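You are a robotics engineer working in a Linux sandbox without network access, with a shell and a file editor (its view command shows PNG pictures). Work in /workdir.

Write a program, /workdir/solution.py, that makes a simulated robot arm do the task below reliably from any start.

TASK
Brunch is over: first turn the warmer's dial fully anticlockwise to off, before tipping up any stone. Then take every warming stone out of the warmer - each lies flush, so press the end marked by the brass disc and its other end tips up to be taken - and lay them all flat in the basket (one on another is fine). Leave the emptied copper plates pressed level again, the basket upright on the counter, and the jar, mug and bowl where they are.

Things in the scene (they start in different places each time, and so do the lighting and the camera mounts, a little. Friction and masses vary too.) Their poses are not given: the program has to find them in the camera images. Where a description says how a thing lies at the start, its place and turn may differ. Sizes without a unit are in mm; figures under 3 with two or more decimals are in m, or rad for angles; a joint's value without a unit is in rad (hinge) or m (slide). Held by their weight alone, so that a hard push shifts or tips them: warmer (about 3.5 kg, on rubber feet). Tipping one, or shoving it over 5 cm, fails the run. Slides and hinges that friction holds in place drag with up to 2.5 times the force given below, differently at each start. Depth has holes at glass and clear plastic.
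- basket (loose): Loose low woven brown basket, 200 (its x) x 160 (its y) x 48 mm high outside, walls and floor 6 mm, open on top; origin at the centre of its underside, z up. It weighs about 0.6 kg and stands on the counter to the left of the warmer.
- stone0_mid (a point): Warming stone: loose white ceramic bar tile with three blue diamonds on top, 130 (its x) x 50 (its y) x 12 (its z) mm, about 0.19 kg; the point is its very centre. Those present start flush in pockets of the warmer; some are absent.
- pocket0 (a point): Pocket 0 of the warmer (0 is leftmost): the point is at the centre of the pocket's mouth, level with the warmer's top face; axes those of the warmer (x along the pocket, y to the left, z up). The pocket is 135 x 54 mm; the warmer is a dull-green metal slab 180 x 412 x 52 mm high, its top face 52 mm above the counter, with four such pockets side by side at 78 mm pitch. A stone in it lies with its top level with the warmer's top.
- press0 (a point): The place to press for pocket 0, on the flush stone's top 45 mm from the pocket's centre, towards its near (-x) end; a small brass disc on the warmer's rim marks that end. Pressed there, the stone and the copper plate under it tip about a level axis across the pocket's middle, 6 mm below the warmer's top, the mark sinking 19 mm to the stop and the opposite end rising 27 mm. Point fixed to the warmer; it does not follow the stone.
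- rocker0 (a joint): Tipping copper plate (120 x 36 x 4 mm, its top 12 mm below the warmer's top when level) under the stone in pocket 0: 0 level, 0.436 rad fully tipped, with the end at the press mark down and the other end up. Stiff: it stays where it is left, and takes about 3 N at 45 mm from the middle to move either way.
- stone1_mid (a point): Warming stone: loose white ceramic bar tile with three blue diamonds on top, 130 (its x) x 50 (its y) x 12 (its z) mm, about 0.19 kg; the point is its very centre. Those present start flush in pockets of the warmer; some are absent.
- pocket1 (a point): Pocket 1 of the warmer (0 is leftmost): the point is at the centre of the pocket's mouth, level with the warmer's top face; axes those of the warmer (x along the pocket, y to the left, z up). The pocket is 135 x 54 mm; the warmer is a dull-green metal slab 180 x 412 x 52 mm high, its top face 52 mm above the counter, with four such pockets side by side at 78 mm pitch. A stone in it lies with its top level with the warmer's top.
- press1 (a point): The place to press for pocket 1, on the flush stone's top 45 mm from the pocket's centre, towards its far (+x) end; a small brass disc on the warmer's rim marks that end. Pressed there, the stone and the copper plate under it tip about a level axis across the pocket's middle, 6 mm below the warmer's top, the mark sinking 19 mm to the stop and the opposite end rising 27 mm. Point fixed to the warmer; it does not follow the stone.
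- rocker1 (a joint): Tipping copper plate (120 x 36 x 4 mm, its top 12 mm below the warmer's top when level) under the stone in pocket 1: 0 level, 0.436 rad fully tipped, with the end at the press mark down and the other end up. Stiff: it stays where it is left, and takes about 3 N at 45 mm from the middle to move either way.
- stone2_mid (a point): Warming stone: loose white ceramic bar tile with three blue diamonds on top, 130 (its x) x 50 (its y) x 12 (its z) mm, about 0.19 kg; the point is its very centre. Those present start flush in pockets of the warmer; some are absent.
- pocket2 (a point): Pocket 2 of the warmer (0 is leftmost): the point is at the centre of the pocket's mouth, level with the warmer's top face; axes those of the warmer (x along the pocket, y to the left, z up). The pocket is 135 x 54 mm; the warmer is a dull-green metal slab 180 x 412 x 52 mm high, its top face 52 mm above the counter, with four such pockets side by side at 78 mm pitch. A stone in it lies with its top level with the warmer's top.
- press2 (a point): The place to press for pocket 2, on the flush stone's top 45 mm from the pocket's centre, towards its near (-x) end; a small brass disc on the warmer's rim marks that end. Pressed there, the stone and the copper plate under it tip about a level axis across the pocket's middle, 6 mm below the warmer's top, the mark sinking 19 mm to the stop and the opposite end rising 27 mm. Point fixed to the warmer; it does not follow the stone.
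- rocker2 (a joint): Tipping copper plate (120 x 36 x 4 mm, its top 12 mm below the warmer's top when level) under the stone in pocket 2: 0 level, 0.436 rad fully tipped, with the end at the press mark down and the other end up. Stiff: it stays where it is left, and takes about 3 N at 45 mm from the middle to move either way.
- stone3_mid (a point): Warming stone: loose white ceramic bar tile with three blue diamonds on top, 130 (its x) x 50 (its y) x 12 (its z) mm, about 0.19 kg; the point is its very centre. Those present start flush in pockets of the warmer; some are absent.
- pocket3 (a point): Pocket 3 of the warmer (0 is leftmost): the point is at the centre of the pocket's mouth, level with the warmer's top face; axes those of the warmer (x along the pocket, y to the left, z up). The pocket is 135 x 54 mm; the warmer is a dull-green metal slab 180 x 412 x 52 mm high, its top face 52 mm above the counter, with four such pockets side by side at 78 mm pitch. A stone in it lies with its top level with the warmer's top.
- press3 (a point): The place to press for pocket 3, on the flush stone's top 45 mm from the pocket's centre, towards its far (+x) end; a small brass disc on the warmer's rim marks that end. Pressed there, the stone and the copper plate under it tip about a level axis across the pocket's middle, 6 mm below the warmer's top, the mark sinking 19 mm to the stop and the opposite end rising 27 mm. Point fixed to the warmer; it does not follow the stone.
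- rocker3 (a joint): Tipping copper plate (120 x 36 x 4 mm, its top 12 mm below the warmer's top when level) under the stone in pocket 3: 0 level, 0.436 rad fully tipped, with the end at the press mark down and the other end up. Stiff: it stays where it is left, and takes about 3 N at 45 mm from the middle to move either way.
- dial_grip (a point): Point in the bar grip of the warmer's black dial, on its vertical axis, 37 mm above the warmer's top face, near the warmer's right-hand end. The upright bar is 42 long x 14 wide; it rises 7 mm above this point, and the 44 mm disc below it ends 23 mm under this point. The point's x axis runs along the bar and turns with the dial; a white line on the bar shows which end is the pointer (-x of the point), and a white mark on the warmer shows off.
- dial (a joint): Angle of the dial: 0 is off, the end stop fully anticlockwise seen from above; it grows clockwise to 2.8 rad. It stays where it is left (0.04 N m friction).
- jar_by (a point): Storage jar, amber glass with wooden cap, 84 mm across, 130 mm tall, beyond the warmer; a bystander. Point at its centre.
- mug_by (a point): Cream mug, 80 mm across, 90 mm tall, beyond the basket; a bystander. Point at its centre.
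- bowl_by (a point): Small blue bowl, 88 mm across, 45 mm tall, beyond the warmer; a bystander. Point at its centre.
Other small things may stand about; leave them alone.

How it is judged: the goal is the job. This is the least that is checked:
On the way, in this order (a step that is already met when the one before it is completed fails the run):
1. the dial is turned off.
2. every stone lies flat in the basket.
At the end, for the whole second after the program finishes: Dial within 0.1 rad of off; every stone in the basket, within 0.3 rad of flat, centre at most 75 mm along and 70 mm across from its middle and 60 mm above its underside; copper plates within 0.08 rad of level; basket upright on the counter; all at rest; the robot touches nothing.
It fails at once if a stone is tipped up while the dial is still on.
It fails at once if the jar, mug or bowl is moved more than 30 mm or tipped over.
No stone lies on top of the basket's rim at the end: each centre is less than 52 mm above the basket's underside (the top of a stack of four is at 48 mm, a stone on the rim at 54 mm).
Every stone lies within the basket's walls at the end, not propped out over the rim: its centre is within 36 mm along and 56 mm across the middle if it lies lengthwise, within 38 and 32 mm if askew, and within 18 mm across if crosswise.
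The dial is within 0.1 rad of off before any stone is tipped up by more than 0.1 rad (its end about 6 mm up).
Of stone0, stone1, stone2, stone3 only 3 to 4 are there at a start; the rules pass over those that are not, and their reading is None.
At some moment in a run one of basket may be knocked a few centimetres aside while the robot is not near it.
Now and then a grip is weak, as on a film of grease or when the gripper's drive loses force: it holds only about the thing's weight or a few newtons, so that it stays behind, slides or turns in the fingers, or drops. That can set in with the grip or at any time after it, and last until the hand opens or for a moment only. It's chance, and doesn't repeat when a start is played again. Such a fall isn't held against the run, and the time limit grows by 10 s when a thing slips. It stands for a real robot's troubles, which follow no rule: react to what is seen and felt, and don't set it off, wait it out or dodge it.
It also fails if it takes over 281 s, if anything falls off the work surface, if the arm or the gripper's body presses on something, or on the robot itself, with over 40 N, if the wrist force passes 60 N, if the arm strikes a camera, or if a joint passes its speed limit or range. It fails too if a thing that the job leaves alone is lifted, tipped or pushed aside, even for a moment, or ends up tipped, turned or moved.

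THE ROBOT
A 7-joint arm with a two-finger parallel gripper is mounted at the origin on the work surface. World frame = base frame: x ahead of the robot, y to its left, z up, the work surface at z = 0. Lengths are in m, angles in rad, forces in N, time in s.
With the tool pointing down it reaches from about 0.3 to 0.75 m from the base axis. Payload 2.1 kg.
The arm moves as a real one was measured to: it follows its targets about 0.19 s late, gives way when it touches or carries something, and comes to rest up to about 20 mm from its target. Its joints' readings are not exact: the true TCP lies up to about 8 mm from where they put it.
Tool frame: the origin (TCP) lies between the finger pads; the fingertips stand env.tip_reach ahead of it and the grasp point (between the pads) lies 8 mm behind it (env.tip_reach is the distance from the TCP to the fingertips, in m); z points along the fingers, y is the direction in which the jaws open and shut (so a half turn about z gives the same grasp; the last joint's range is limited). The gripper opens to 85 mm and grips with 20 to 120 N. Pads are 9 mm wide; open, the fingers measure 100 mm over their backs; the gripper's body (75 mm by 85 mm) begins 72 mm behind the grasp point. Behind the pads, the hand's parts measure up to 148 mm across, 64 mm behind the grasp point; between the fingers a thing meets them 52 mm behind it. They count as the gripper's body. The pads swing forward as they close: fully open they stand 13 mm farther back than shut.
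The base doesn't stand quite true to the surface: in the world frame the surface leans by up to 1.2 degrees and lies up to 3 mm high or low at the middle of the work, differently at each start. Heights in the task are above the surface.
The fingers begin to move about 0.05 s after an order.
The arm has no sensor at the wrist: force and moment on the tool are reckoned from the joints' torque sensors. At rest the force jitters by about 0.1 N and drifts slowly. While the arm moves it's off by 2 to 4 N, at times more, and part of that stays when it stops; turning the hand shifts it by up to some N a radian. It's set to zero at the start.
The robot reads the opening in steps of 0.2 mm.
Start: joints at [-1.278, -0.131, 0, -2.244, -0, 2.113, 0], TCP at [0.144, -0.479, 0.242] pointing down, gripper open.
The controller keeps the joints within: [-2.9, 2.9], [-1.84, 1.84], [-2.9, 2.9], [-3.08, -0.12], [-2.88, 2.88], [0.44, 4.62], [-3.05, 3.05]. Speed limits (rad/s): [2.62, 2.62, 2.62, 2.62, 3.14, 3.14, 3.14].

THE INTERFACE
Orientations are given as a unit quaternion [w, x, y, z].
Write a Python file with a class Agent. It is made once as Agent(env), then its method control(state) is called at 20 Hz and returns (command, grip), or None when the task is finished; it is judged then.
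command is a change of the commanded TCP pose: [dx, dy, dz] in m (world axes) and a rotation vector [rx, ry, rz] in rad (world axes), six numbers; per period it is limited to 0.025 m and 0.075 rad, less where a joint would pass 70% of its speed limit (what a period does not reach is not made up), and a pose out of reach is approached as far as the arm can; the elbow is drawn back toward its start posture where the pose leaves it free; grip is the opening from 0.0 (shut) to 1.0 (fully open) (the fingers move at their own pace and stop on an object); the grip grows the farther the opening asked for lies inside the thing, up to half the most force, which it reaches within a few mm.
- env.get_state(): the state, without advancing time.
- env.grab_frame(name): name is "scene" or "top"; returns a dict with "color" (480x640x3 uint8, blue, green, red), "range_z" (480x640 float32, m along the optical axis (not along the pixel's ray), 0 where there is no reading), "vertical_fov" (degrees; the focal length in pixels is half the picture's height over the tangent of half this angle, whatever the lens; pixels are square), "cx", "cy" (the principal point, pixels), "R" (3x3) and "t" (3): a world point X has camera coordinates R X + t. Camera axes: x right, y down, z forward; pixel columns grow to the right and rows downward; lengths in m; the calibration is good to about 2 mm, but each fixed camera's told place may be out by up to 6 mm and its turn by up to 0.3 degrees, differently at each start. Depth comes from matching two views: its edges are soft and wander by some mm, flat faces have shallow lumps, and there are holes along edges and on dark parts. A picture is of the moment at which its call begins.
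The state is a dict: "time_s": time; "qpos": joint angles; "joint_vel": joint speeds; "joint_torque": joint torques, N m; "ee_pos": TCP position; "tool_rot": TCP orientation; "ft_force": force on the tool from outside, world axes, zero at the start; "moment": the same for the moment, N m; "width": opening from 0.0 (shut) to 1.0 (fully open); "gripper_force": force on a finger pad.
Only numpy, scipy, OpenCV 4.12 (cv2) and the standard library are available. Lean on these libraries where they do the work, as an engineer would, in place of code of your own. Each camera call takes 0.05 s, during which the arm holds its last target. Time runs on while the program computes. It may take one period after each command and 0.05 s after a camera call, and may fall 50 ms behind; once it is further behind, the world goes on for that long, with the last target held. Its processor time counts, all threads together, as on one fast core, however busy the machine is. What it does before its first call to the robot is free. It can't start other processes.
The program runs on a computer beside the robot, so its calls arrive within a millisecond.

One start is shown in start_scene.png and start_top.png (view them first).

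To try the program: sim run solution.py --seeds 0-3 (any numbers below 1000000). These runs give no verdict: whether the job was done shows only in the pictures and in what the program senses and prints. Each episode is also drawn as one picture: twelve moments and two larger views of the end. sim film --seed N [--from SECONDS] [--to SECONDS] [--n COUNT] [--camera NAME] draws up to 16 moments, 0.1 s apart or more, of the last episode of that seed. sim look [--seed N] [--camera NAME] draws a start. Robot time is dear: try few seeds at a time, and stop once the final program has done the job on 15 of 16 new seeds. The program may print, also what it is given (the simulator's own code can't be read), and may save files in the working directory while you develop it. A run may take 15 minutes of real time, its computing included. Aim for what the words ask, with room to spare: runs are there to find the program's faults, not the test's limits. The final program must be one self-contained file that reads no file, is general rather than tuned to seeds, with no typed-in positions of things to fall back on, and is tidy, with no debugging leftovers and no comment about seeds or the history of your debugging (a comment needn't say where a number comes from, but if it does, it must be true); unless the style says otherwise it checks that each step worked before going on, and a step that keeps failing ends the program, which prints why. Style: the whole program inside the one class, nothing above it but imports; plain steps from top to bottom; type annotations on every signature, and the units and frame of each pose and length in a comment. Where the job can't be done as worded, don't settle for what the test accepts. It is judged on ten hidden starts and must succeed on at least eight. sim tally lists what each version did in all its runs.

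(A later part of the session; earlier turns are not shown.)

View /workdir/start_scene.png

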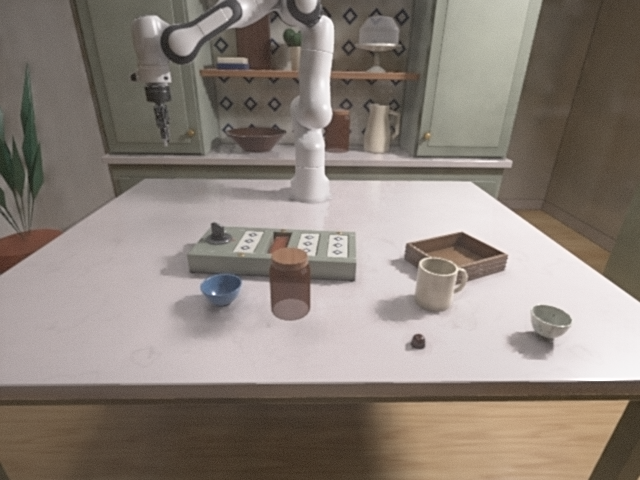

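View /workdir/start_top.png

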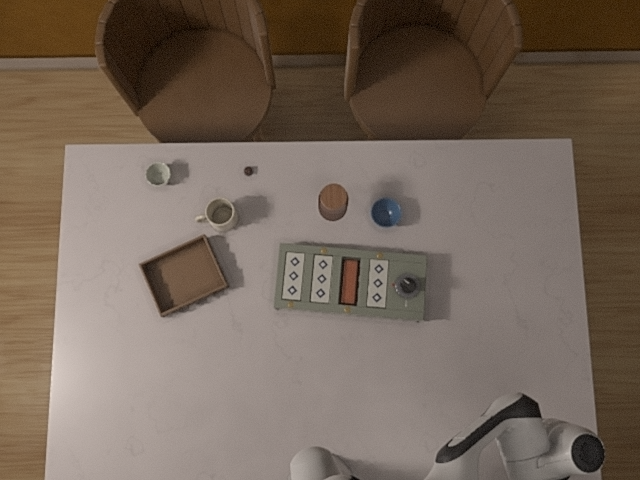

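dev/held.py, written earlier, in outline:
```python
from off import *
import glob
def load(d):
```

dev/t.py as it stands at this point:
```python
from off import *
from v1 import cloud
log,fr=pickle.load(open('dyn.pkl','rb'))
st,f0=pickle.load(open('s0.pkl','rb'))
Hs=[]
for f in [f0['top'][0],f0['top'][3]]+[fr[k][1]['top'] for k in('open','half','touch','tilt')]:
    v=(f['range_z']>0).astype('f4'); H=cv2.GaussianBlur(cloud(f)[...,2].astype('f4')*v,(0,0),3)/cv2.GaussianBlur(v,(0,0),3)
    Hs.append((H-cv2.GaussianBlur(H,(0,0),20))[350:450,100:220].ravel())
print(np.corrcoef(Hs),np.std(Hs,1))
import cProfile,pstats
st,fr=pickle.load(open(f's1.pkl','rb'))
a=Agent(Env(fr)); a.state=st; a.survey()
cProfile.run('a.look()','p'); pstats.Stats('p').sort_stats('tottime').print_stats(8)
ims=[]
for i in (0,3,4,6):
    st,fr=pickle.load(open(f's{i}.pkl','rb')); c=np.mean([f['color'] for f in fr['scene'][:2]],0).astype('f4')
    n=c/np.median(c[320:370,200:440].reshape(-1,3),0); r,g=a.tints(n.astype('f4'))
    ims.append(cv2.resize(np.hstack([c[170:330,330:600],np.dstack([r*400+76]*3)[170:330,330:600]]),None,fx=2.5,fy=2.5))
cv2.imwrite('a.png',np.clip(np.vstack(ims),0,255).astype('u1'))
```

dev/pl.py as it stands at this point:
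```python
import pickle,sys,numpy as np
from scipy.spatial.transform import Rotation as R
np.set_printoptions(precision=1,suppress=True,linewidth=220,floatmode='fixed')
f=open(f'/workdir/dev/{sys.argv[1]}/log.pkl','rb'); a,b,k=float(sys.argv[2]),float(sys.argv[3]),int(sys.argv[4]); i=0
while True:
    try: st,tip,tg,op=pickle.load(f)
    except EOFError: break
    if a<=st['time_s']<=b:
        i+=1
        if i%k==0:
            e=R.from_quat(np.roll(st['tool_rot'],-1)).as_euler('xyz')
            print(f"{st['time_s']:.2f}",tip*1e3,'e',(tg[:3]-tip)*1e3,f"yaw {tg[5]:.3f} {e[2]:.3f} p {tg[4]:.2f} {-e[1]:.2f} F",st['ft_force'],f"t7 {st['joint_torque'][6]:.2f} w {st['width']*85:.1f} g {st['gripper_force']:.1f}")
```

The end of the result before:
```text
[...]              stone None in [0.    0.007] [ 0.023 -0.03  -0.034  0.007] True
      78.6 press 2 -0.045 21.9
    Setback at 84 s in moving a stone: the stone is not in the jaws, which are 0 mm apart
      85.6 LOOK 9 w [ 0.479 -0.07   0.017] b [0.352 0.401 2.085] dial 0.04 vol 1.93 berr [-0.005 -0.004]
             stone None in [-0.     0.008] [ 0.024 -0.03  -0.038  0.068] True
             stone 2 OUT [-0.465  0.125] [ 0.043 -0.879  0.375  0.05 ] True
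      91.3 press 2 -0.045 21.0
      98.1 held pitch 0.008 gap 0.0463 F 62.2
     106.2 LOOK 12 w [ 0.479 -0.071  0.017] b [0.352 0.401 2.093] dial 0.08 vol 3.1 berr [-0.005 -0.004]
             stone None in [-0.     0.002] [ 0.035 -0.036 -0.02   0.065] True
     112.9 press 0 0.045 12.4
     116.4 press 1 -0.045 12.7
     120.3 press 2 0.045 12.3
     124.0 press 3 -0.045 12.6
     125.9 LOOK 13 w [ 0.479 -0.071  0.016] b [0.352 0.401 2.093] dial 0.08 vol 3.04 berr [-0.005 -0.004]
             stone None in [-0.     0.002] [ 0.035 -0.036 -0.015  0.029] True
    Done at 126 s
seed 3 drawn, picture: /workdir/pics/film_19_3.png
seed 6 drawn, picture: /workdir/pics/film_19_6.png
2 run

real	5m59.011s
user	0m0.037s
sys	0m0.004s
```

```bash
cd /workdir/dev; cat > t.py <<'E'
from held import *
from scipy.spatial.transform import Rotation as R
a=load('r85525'); put(a,'r85525/02_look.pkl'); a.look(); put(a,'r85525/04_moved.pkl'); ims=[]
for cam,before in a.last_redness.items():
    b,r,p=a.glance(cam)
    hidden = cv2.dilate((p[..., 2] > 0.065).astype(np.uint8), np.ones((9, 9))) > 0
    ar=(a.beyond(a.basket,a.BASKET_HALF,p[...,:2])<.07)&~hidden
    come = (r > 0.17) & (cv2.dilate(before, np.ones((3, 3))) < 0.10); gone = (r < 0.10) & (cv2.erode(before, np.ones((3, 3))) > 0.17)
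    im=np.dstack([np.clip(b*170,0,255)]*3).astype('u1'); im[ar&come]=(0,0,255); im[ar&gone]=(255,0,0)
    y,x=np.nonzero(ar); y=int(y.mean());x=int(x.mean()); sl=np.s_[y-80:y+80,x-90:x+90]
    ims.append(cv2.resize(np.hstack([im[sl],np.dstack([np.clip(r*500+80,0,255)]*3)[sl].astype('u1'),np.dstack([np.clip(before*500+80,0,255)]*3)[sl].astype('u1')]),None,fx=3,fy=3,interpolation=0))
D=[]
for d in ('r254090','r85525','r31709','r280596','r461058','r72257'):
    a=load(d); put(a,d+'/02_look.pkl'); a.look(); c=a.to_counter(a.warmer,a.DIAL_XY)
    X,Y=np.meshgrid(np.linspace(.06,-.075,270),np.linspace(.0675,-.0675,270),indexing='ij'); pts=a.to_counter(np.r_[c,a.warmer[2]],np.c_[X.ravel(),Y.ravel()])
    im=np.vstack([np.vstack([a.sample(a.brightness,q,h) for q in pts.reshape(270,270,2)]) for h in(.096,.052)]); im=np.dstack([np.clip(im*260,0,255)]*3).astype('u1'); im[::6,135]=(0,0,255); im[120,::6]=(0,0,255); D.append(im)
    f=open(d+'/log.pkl','rb'); L=[]
    while True:
        try: L.append(pickle.load(f))
        except EOFError: break
    L=[l for l in L if l[0]['time_s']<30 and l[0]['gripper_force']>30]; print(d,round(a.read_dial(),2),[(round(l[0]['gripper_force'],1),round(l[0]['joint_torque'][6],2)) for l in (L[-14],L[-1])])
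cv2.imwrite('a.png',np.vstack(ims+[np.hstack(D)]))
E
python3 t.py; python3 pl.py r31709 81.5 84 2;  python3 pl.py r85525 129.5 132 2
```

View /workdir/dev/a.png

```text
r254090 0.16 [(59.3, np.float64(-0.43)), (63.0, np.float64(-1.04))]
r85525 0.12 [(58.5, np.float64(-0.23)), (61.0, np.float64(-0.58))]
r31709 0.02 [(59.5, np.float64(-1.35)), (63.0, np.float64(-1.89))]
r280596 0.12 [(59.9, np.float64(-0.3)), (60.8, np.float64(-0.62))]
r461058 0.04 [(61.8, np.float64(0.33)), (63.4, np.float64(-0.41))]
r72257 0.04 [(60.2, np.float64(-0.43)), (60.9, np.float64(-0.7))]
81.57 [506.8 -65.2  46.7] e [ 0.1 -0.2  6.5] yaw 0.019 0.010 p 0.22 0.21 F [-9.2 -0.4  6.5] t7 -0.27 w 70.0 g 3.3
81.67 [506.9 -65.2  47.0] e [-0.0 -0.2  7.3] yaw 0.019 0.010 p 0.22 0.21 F [-7.3 -1.2  2.3] t7 -0.25 w 70.0 g 1.2
81.77 [507.1 -65.2  47.2] e [-0.2 -0.3  7.0] yaw 0.019 0.012 p 0.22 0.21 F [-5.2 -1.1 -0.3] t7 -0.21 w 70.0 g 0.0
81.87 [508.3 -68.4  50.1] e [-1.4  3.0  4.2] yaw 0.019 0.011 p 0.22 0.21 F [-6.0 -3.2  0.0] t7 -0.44 w 56.7 g 0.5
81.97 [509.9 -65.0  53.0] e [-3.1 -0.4  1.2] yaw 0.019 0.016 p 0.22 0.22 F [-6.5 -3.6 -1.8] t7 -0.18 w 46.5 g 62.7
82.07 [510.0 -65.0  53.2] e [-3.1 -0.4  1.3] yaw 0.019 0.019 p 0.22 0.22 F [-5.0 -2.8 -2.7] t7 -0.26 w 46.5 g 62.6
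82.17 [509.8 -64.9  53.0] e [-2.9 -0.5  4.4] yaw 0.019 0.019 p 0.22 0.22 F [-5.2 -1.3 -2.7] t7 -0.44 w 46.3 g 62.7
82.27 [508.6 -64.9  52.3] e [-1.7 -0.5 13.1] yaw 0.019 0.017 p 0.22 0.21 F [-4.6 -0.6 -2.2] t7 -1.03 w 49.1 g 11.2
82.37 [507.2 -65.7  51.9] e [-0.3  0.2 24.3] yaw 0.019 0.014 p 0.22 0.21 F [-4.0 -0.1 -2.0] t7 -0.98 w 49.1 g 10.7
82.47 [506.1 -66.8  54.1] e [ 0.8  1.4 33.1] yaw 0.019 0.012 p 0.22 0.20 F [-5.0  0.1 -2.8] t7 -1.07 w 49.1 g 10.2
82.57 [505.4 -67.9  60.4] e [ 1.4  2.5 37.8] yaw 0.019 0.012 p 0.22 0.19 F [-5.1 -0.9 -3.2] t7 -0.96 w 49.1 g 7.1
82.67 [506.3 -68.2  71.0] e [ 0.6  2.8 38.3] yaw 0.019 0.011 p 0.22 0.19 F [-5.5 -0.4 -2.5] t7 -1.09 w 31.7 g 0.0
82.77 [507.4 -67.9  83.7] e [-0.6  2.5 36.5] yaw 0.019 0.011 p 0.22 0.19 F [-5.2 -1.2 -0.2] t7 -0.80 w 7.6 g 0.0
82.87 [508.0 -67.1  96.5] e [-1.1  1.7 34.7] yaw 0.019 0.012 p 0.22 0.19 F [-5.9 -0.4 -1.0] t7 -0.96 w 0.0 g 0.0
82.97 [508.0 -66.2 108.6] e [-1.1  0.8 33.7] yaw 0.019 0.013 p 0.22 0.20 F [-5.1 -0.6 -2.3] t7 -0.77 w 0.0 g 0.0
83.07 [507.9 -65.3 119.9] e [-1.0 -0.1 33.3] yaw 0.019 0.014 p 0.22 0.20 F [-5.4 -0.7 -1.1] t7 -0.75 w 0.0 g 0.0
83.17 [507.8 -64.5 130.8] e [-0.9 -0.9 33.4] yaw 0.019 0.015 p 0.22 0.20 F [-5.5 -1.0 -1.4] t7 -0.59 w 0.0 g 0.0
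83.27 [507.7 -64.0 141.7] e [-0.9 -1.4 32.2] yaw 0.019 0.018 p 0.22 0.20 F [-6.0 -0.8 -0.3] t7 -0.60 w 0.0 g 0.0
83.37 [507.8 -63.7 152.5] e [-0.9 -1.7 26.6] yaw 0.019 0.021 p 0.22 0.20 F [-5.8 -1.1 -0.7] t7 -0.41 w 0.0 g 0.0
83.47 [507.9 -63.6 162.7] e [-1.0 -1.8 17.3] yaw 0.019 0.025 p 0.22 0.20 F [-5.8 -1.7 -0.9] t7 -0.29 w 0.0 g 0.0
83.57 [507.8 -63.5 170.5] e [-1.0 -1.9  9.5] yaw 0.019 0.027 p 0.22 0.20 F [-5.6 -1.3 -1.1] t7 -0.32 w 0.0 g 0.0
83.67 [507.4 -63.4 174.3] e [-0.6 -2.0  5.7] yaw 0.019 0.028 p 0.22 0.20 F [-5.2 -1.9 -1.3] t7 -0.18 w 11.7 g 0.0
83.77 [507.1 -63.5 175.0] e [-0.2 -1.9  5.0] yaw 0.019 0.028 p 0.22 0.20 F [-5.3 -1.9 -1.5] t7 -0.20 w 12.0 g 0.0
83.87 [506.8 -63.6 174.9] e [-0.0 -2.5  5.2] yaw 0.017 0.028 p 0.22 0.20 F [-5.3 -1.8 -1.7] t7 -0.22 w 12.0 g 0.0
83.97 [506.6 -63.9 174.8] e [ -2.1 -13.4   6.0] yaw -0.002 0.028 p 0.21 0.20 F [-4.9 -1.8 -1.6] t7 -0.17 w 12.0 g 0.0
129.60 [480.8 311.4 173.7] e [1.3 9.8 6.3] yaw -0.418 -0.412 p -0.22 -0.26 F [ 4.1 -0.4 -1.5] t7 0.31 w 46.5 g 63.1
129.70 [480.9 311.7 173.8] e [1.2 9.5 6.2] yaw -0.418 -0.411 p -0.22 -0.26 F [ 3.8 -0.7 -1.8] t7 0.44 w 46.5 g 63.1
129.80 [481.0 313.0 174.1] e [1.1 8.2 5.9] yaw -0.418 -0.410 p -0.22 -0.25 F [ 3.8 -1.1 -1.2] t7 0.46 w 46.5 g 63.1
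129.90 [481.0 315.0 174.4] e [1.0 6.2 5.6] yaw -0.418 -0.411 p -0.22 -0.25 F [ 4.4 -1.1 -1.0] t7 0.48 w 46.5 g 63.1
130.00 [481.0 317.5 174.5] e [1.1 3.7 5.5] yaw -0.418 -0.412 p -0.22 -0.25 F [ 4.3 -1.4 -0.9] t7 0.52 w 46.5 g 63.1
130.10 [480.9 319.8 174.5] e [1.2 1.4 5.5] yaw -0.418 -0.413 p -0.22 -0.25 F [ 4.0 -1.3 -1.2] t7 0.51 w 46.5 g 63.1
130.20 [481.0 321.5 174.5] e [ 1.1 -0.3 -1.5] yaw -0.418 -0.415 p -0.22 -0.25 F [ 3.7 -2.1 -0.9] t7 0.49 w 46.5 g 63.1
130.30 [481.0 322.2 174.0] e [ 1.1 -1.0 -8.0] yaw -0.418 -0.416 p -0.22 -0.25 F [ 4.4 -1.9 -0.5] t7 0.52 w 46.5 g 63.0
130.40 [480.5 321.8 171.6] e [  1.6  -0.6 -12.6] yaw -0.418 -0.417 p -0.22 -0.25 F [ 4.1 -1.8 -0.2] t7 0.50 w 46.5 g 63.0
130.50 [480.2 321.2 167.0] e [  1.9   0.0 -15.0] yaw -0.418 -0.420 p -0.22 -0.25 F [ 4.7 -1.5 -0.1] t7 0.40 w 46.5 g 63.1
130.60 [481.3 321.3 160.9] e [  0.7  -0.0 -15.9] yaw -0.418 -0.422 p -0.22 -0.26 F [ 4.3 -0.9 -0.5] t7 0.34 w 46.5 g 63.1
130.70 [482.9 321.6 153.7] e [ -0.8  -0.4 -15.7] yaw -0.418 -0.425 p -0.22 -0.26 F [ 4.1 -1.4 -1.0] t7 0.33 w 46.5 g 63.1
130.80 [483.8 322.1 146.0] e [ -1.8  -0.9 -15.0] yaw -0.418 -0.428 p -0.22 -0.26 F [ 3.6 -1.5 -0.9] t7 0.22 w 46.5 g 63.1
130.90 [484.1 322.5 138.5] e [ -2.0  -1.3 -14.5] yaw -0.418 -0.430 p -0.22 -0.25 F [ 4.0 -1.9 -1.2] t7 0.14 w 49.6 g 3.1
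131.00 [483.3 323.0 131.6] e [ -1.2  -1.8 -14.6] yaw -0.418 -0.433 p -0.22 -0.26 F [ 4.1 -1.1 -0.5] t7 -0.01 w 49.6 g 3.2
131.10 [483.1 323.1 124.8] e [-0.8 -1.4 -8.5] yaw -0.418 -0.435 p -0.22 -0.25 F [ 3.4 -3.5  9.3] t7 -0.08 w 49.6 g 5.6
131.20 [484.0 323.4 124.3] e [-1.1 -0.8 -2.3] yaw -0.418 -0.437 p -0.22 -0.25 F [ 2.9 -4.2  8.2] t7 -0.08 w 49.6 g 5.0
131.30 [484.2 323.3 124.4] e [-1.1 -0.3  0.8] yaw -0.418 -0.439 p -0.22 -0.25 F [ 3.2 -3.7  6.0] t7 -0.08 w 49.6 g 4.8
131.40 [484.1 323.5 124.5] e [-1.0 -0.5  6.6] yaw -0.418 -0.439 p -0.22 -0.25 F [ 3.6 -3.4  3.8] t7 -0.09 w 49.6 g 4.7
131.50 [484.3 323.3 124.5] e [-1.2 -0.3 22.7] yaw -0.418 -0.439 p -0.22 -0.25 F [ 3.2 -2.7  2.1] t7 -0.15 w 49.6 g 4.5
131.60 [484.9 322.3 125.0] e [ 0.1 -2.9 41.8] yaw -0.423 -0.438 p -0.22 -0.25 F [ 3.9 -2.3 -1.3] t7 -0.19 w 49.6 g 4.3
131.70 [484.8 319.7 130.0] e [  9.6 -18.9  48.7] yaw -0.450 -0.438 p -0.21 -0.26 F [ 4.4 -2.3 -2.9] t7 -0.14 w 49.6 g 4.3
131.80 [486.7 315.5 142.9] e [ 23.3 -49.0  39.4] yaw -0.497 -0.442 p -0.21 -0.26 F [ 3.2 -0.5 -2.2] t7 -0.14 w 49.6 g 4.3
131.90 [494.1 303.7 158.9] e [ 31.0 -76.3  25.1] yaw -0.550 -0.460 p -0.20 -0.25 F [ 3.6  2.4 -1.6] t7 -0.29 w 49.6 g 4.3
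132.00 [507.5 277.9 170.9] e [ 29.7 -90.6  14.6] yaw -0.604 -0.496 p -0.19 -0.24 F [ 3.0  0.7 -1.1] t7 -0.25 w 49.6 g 4.3
```

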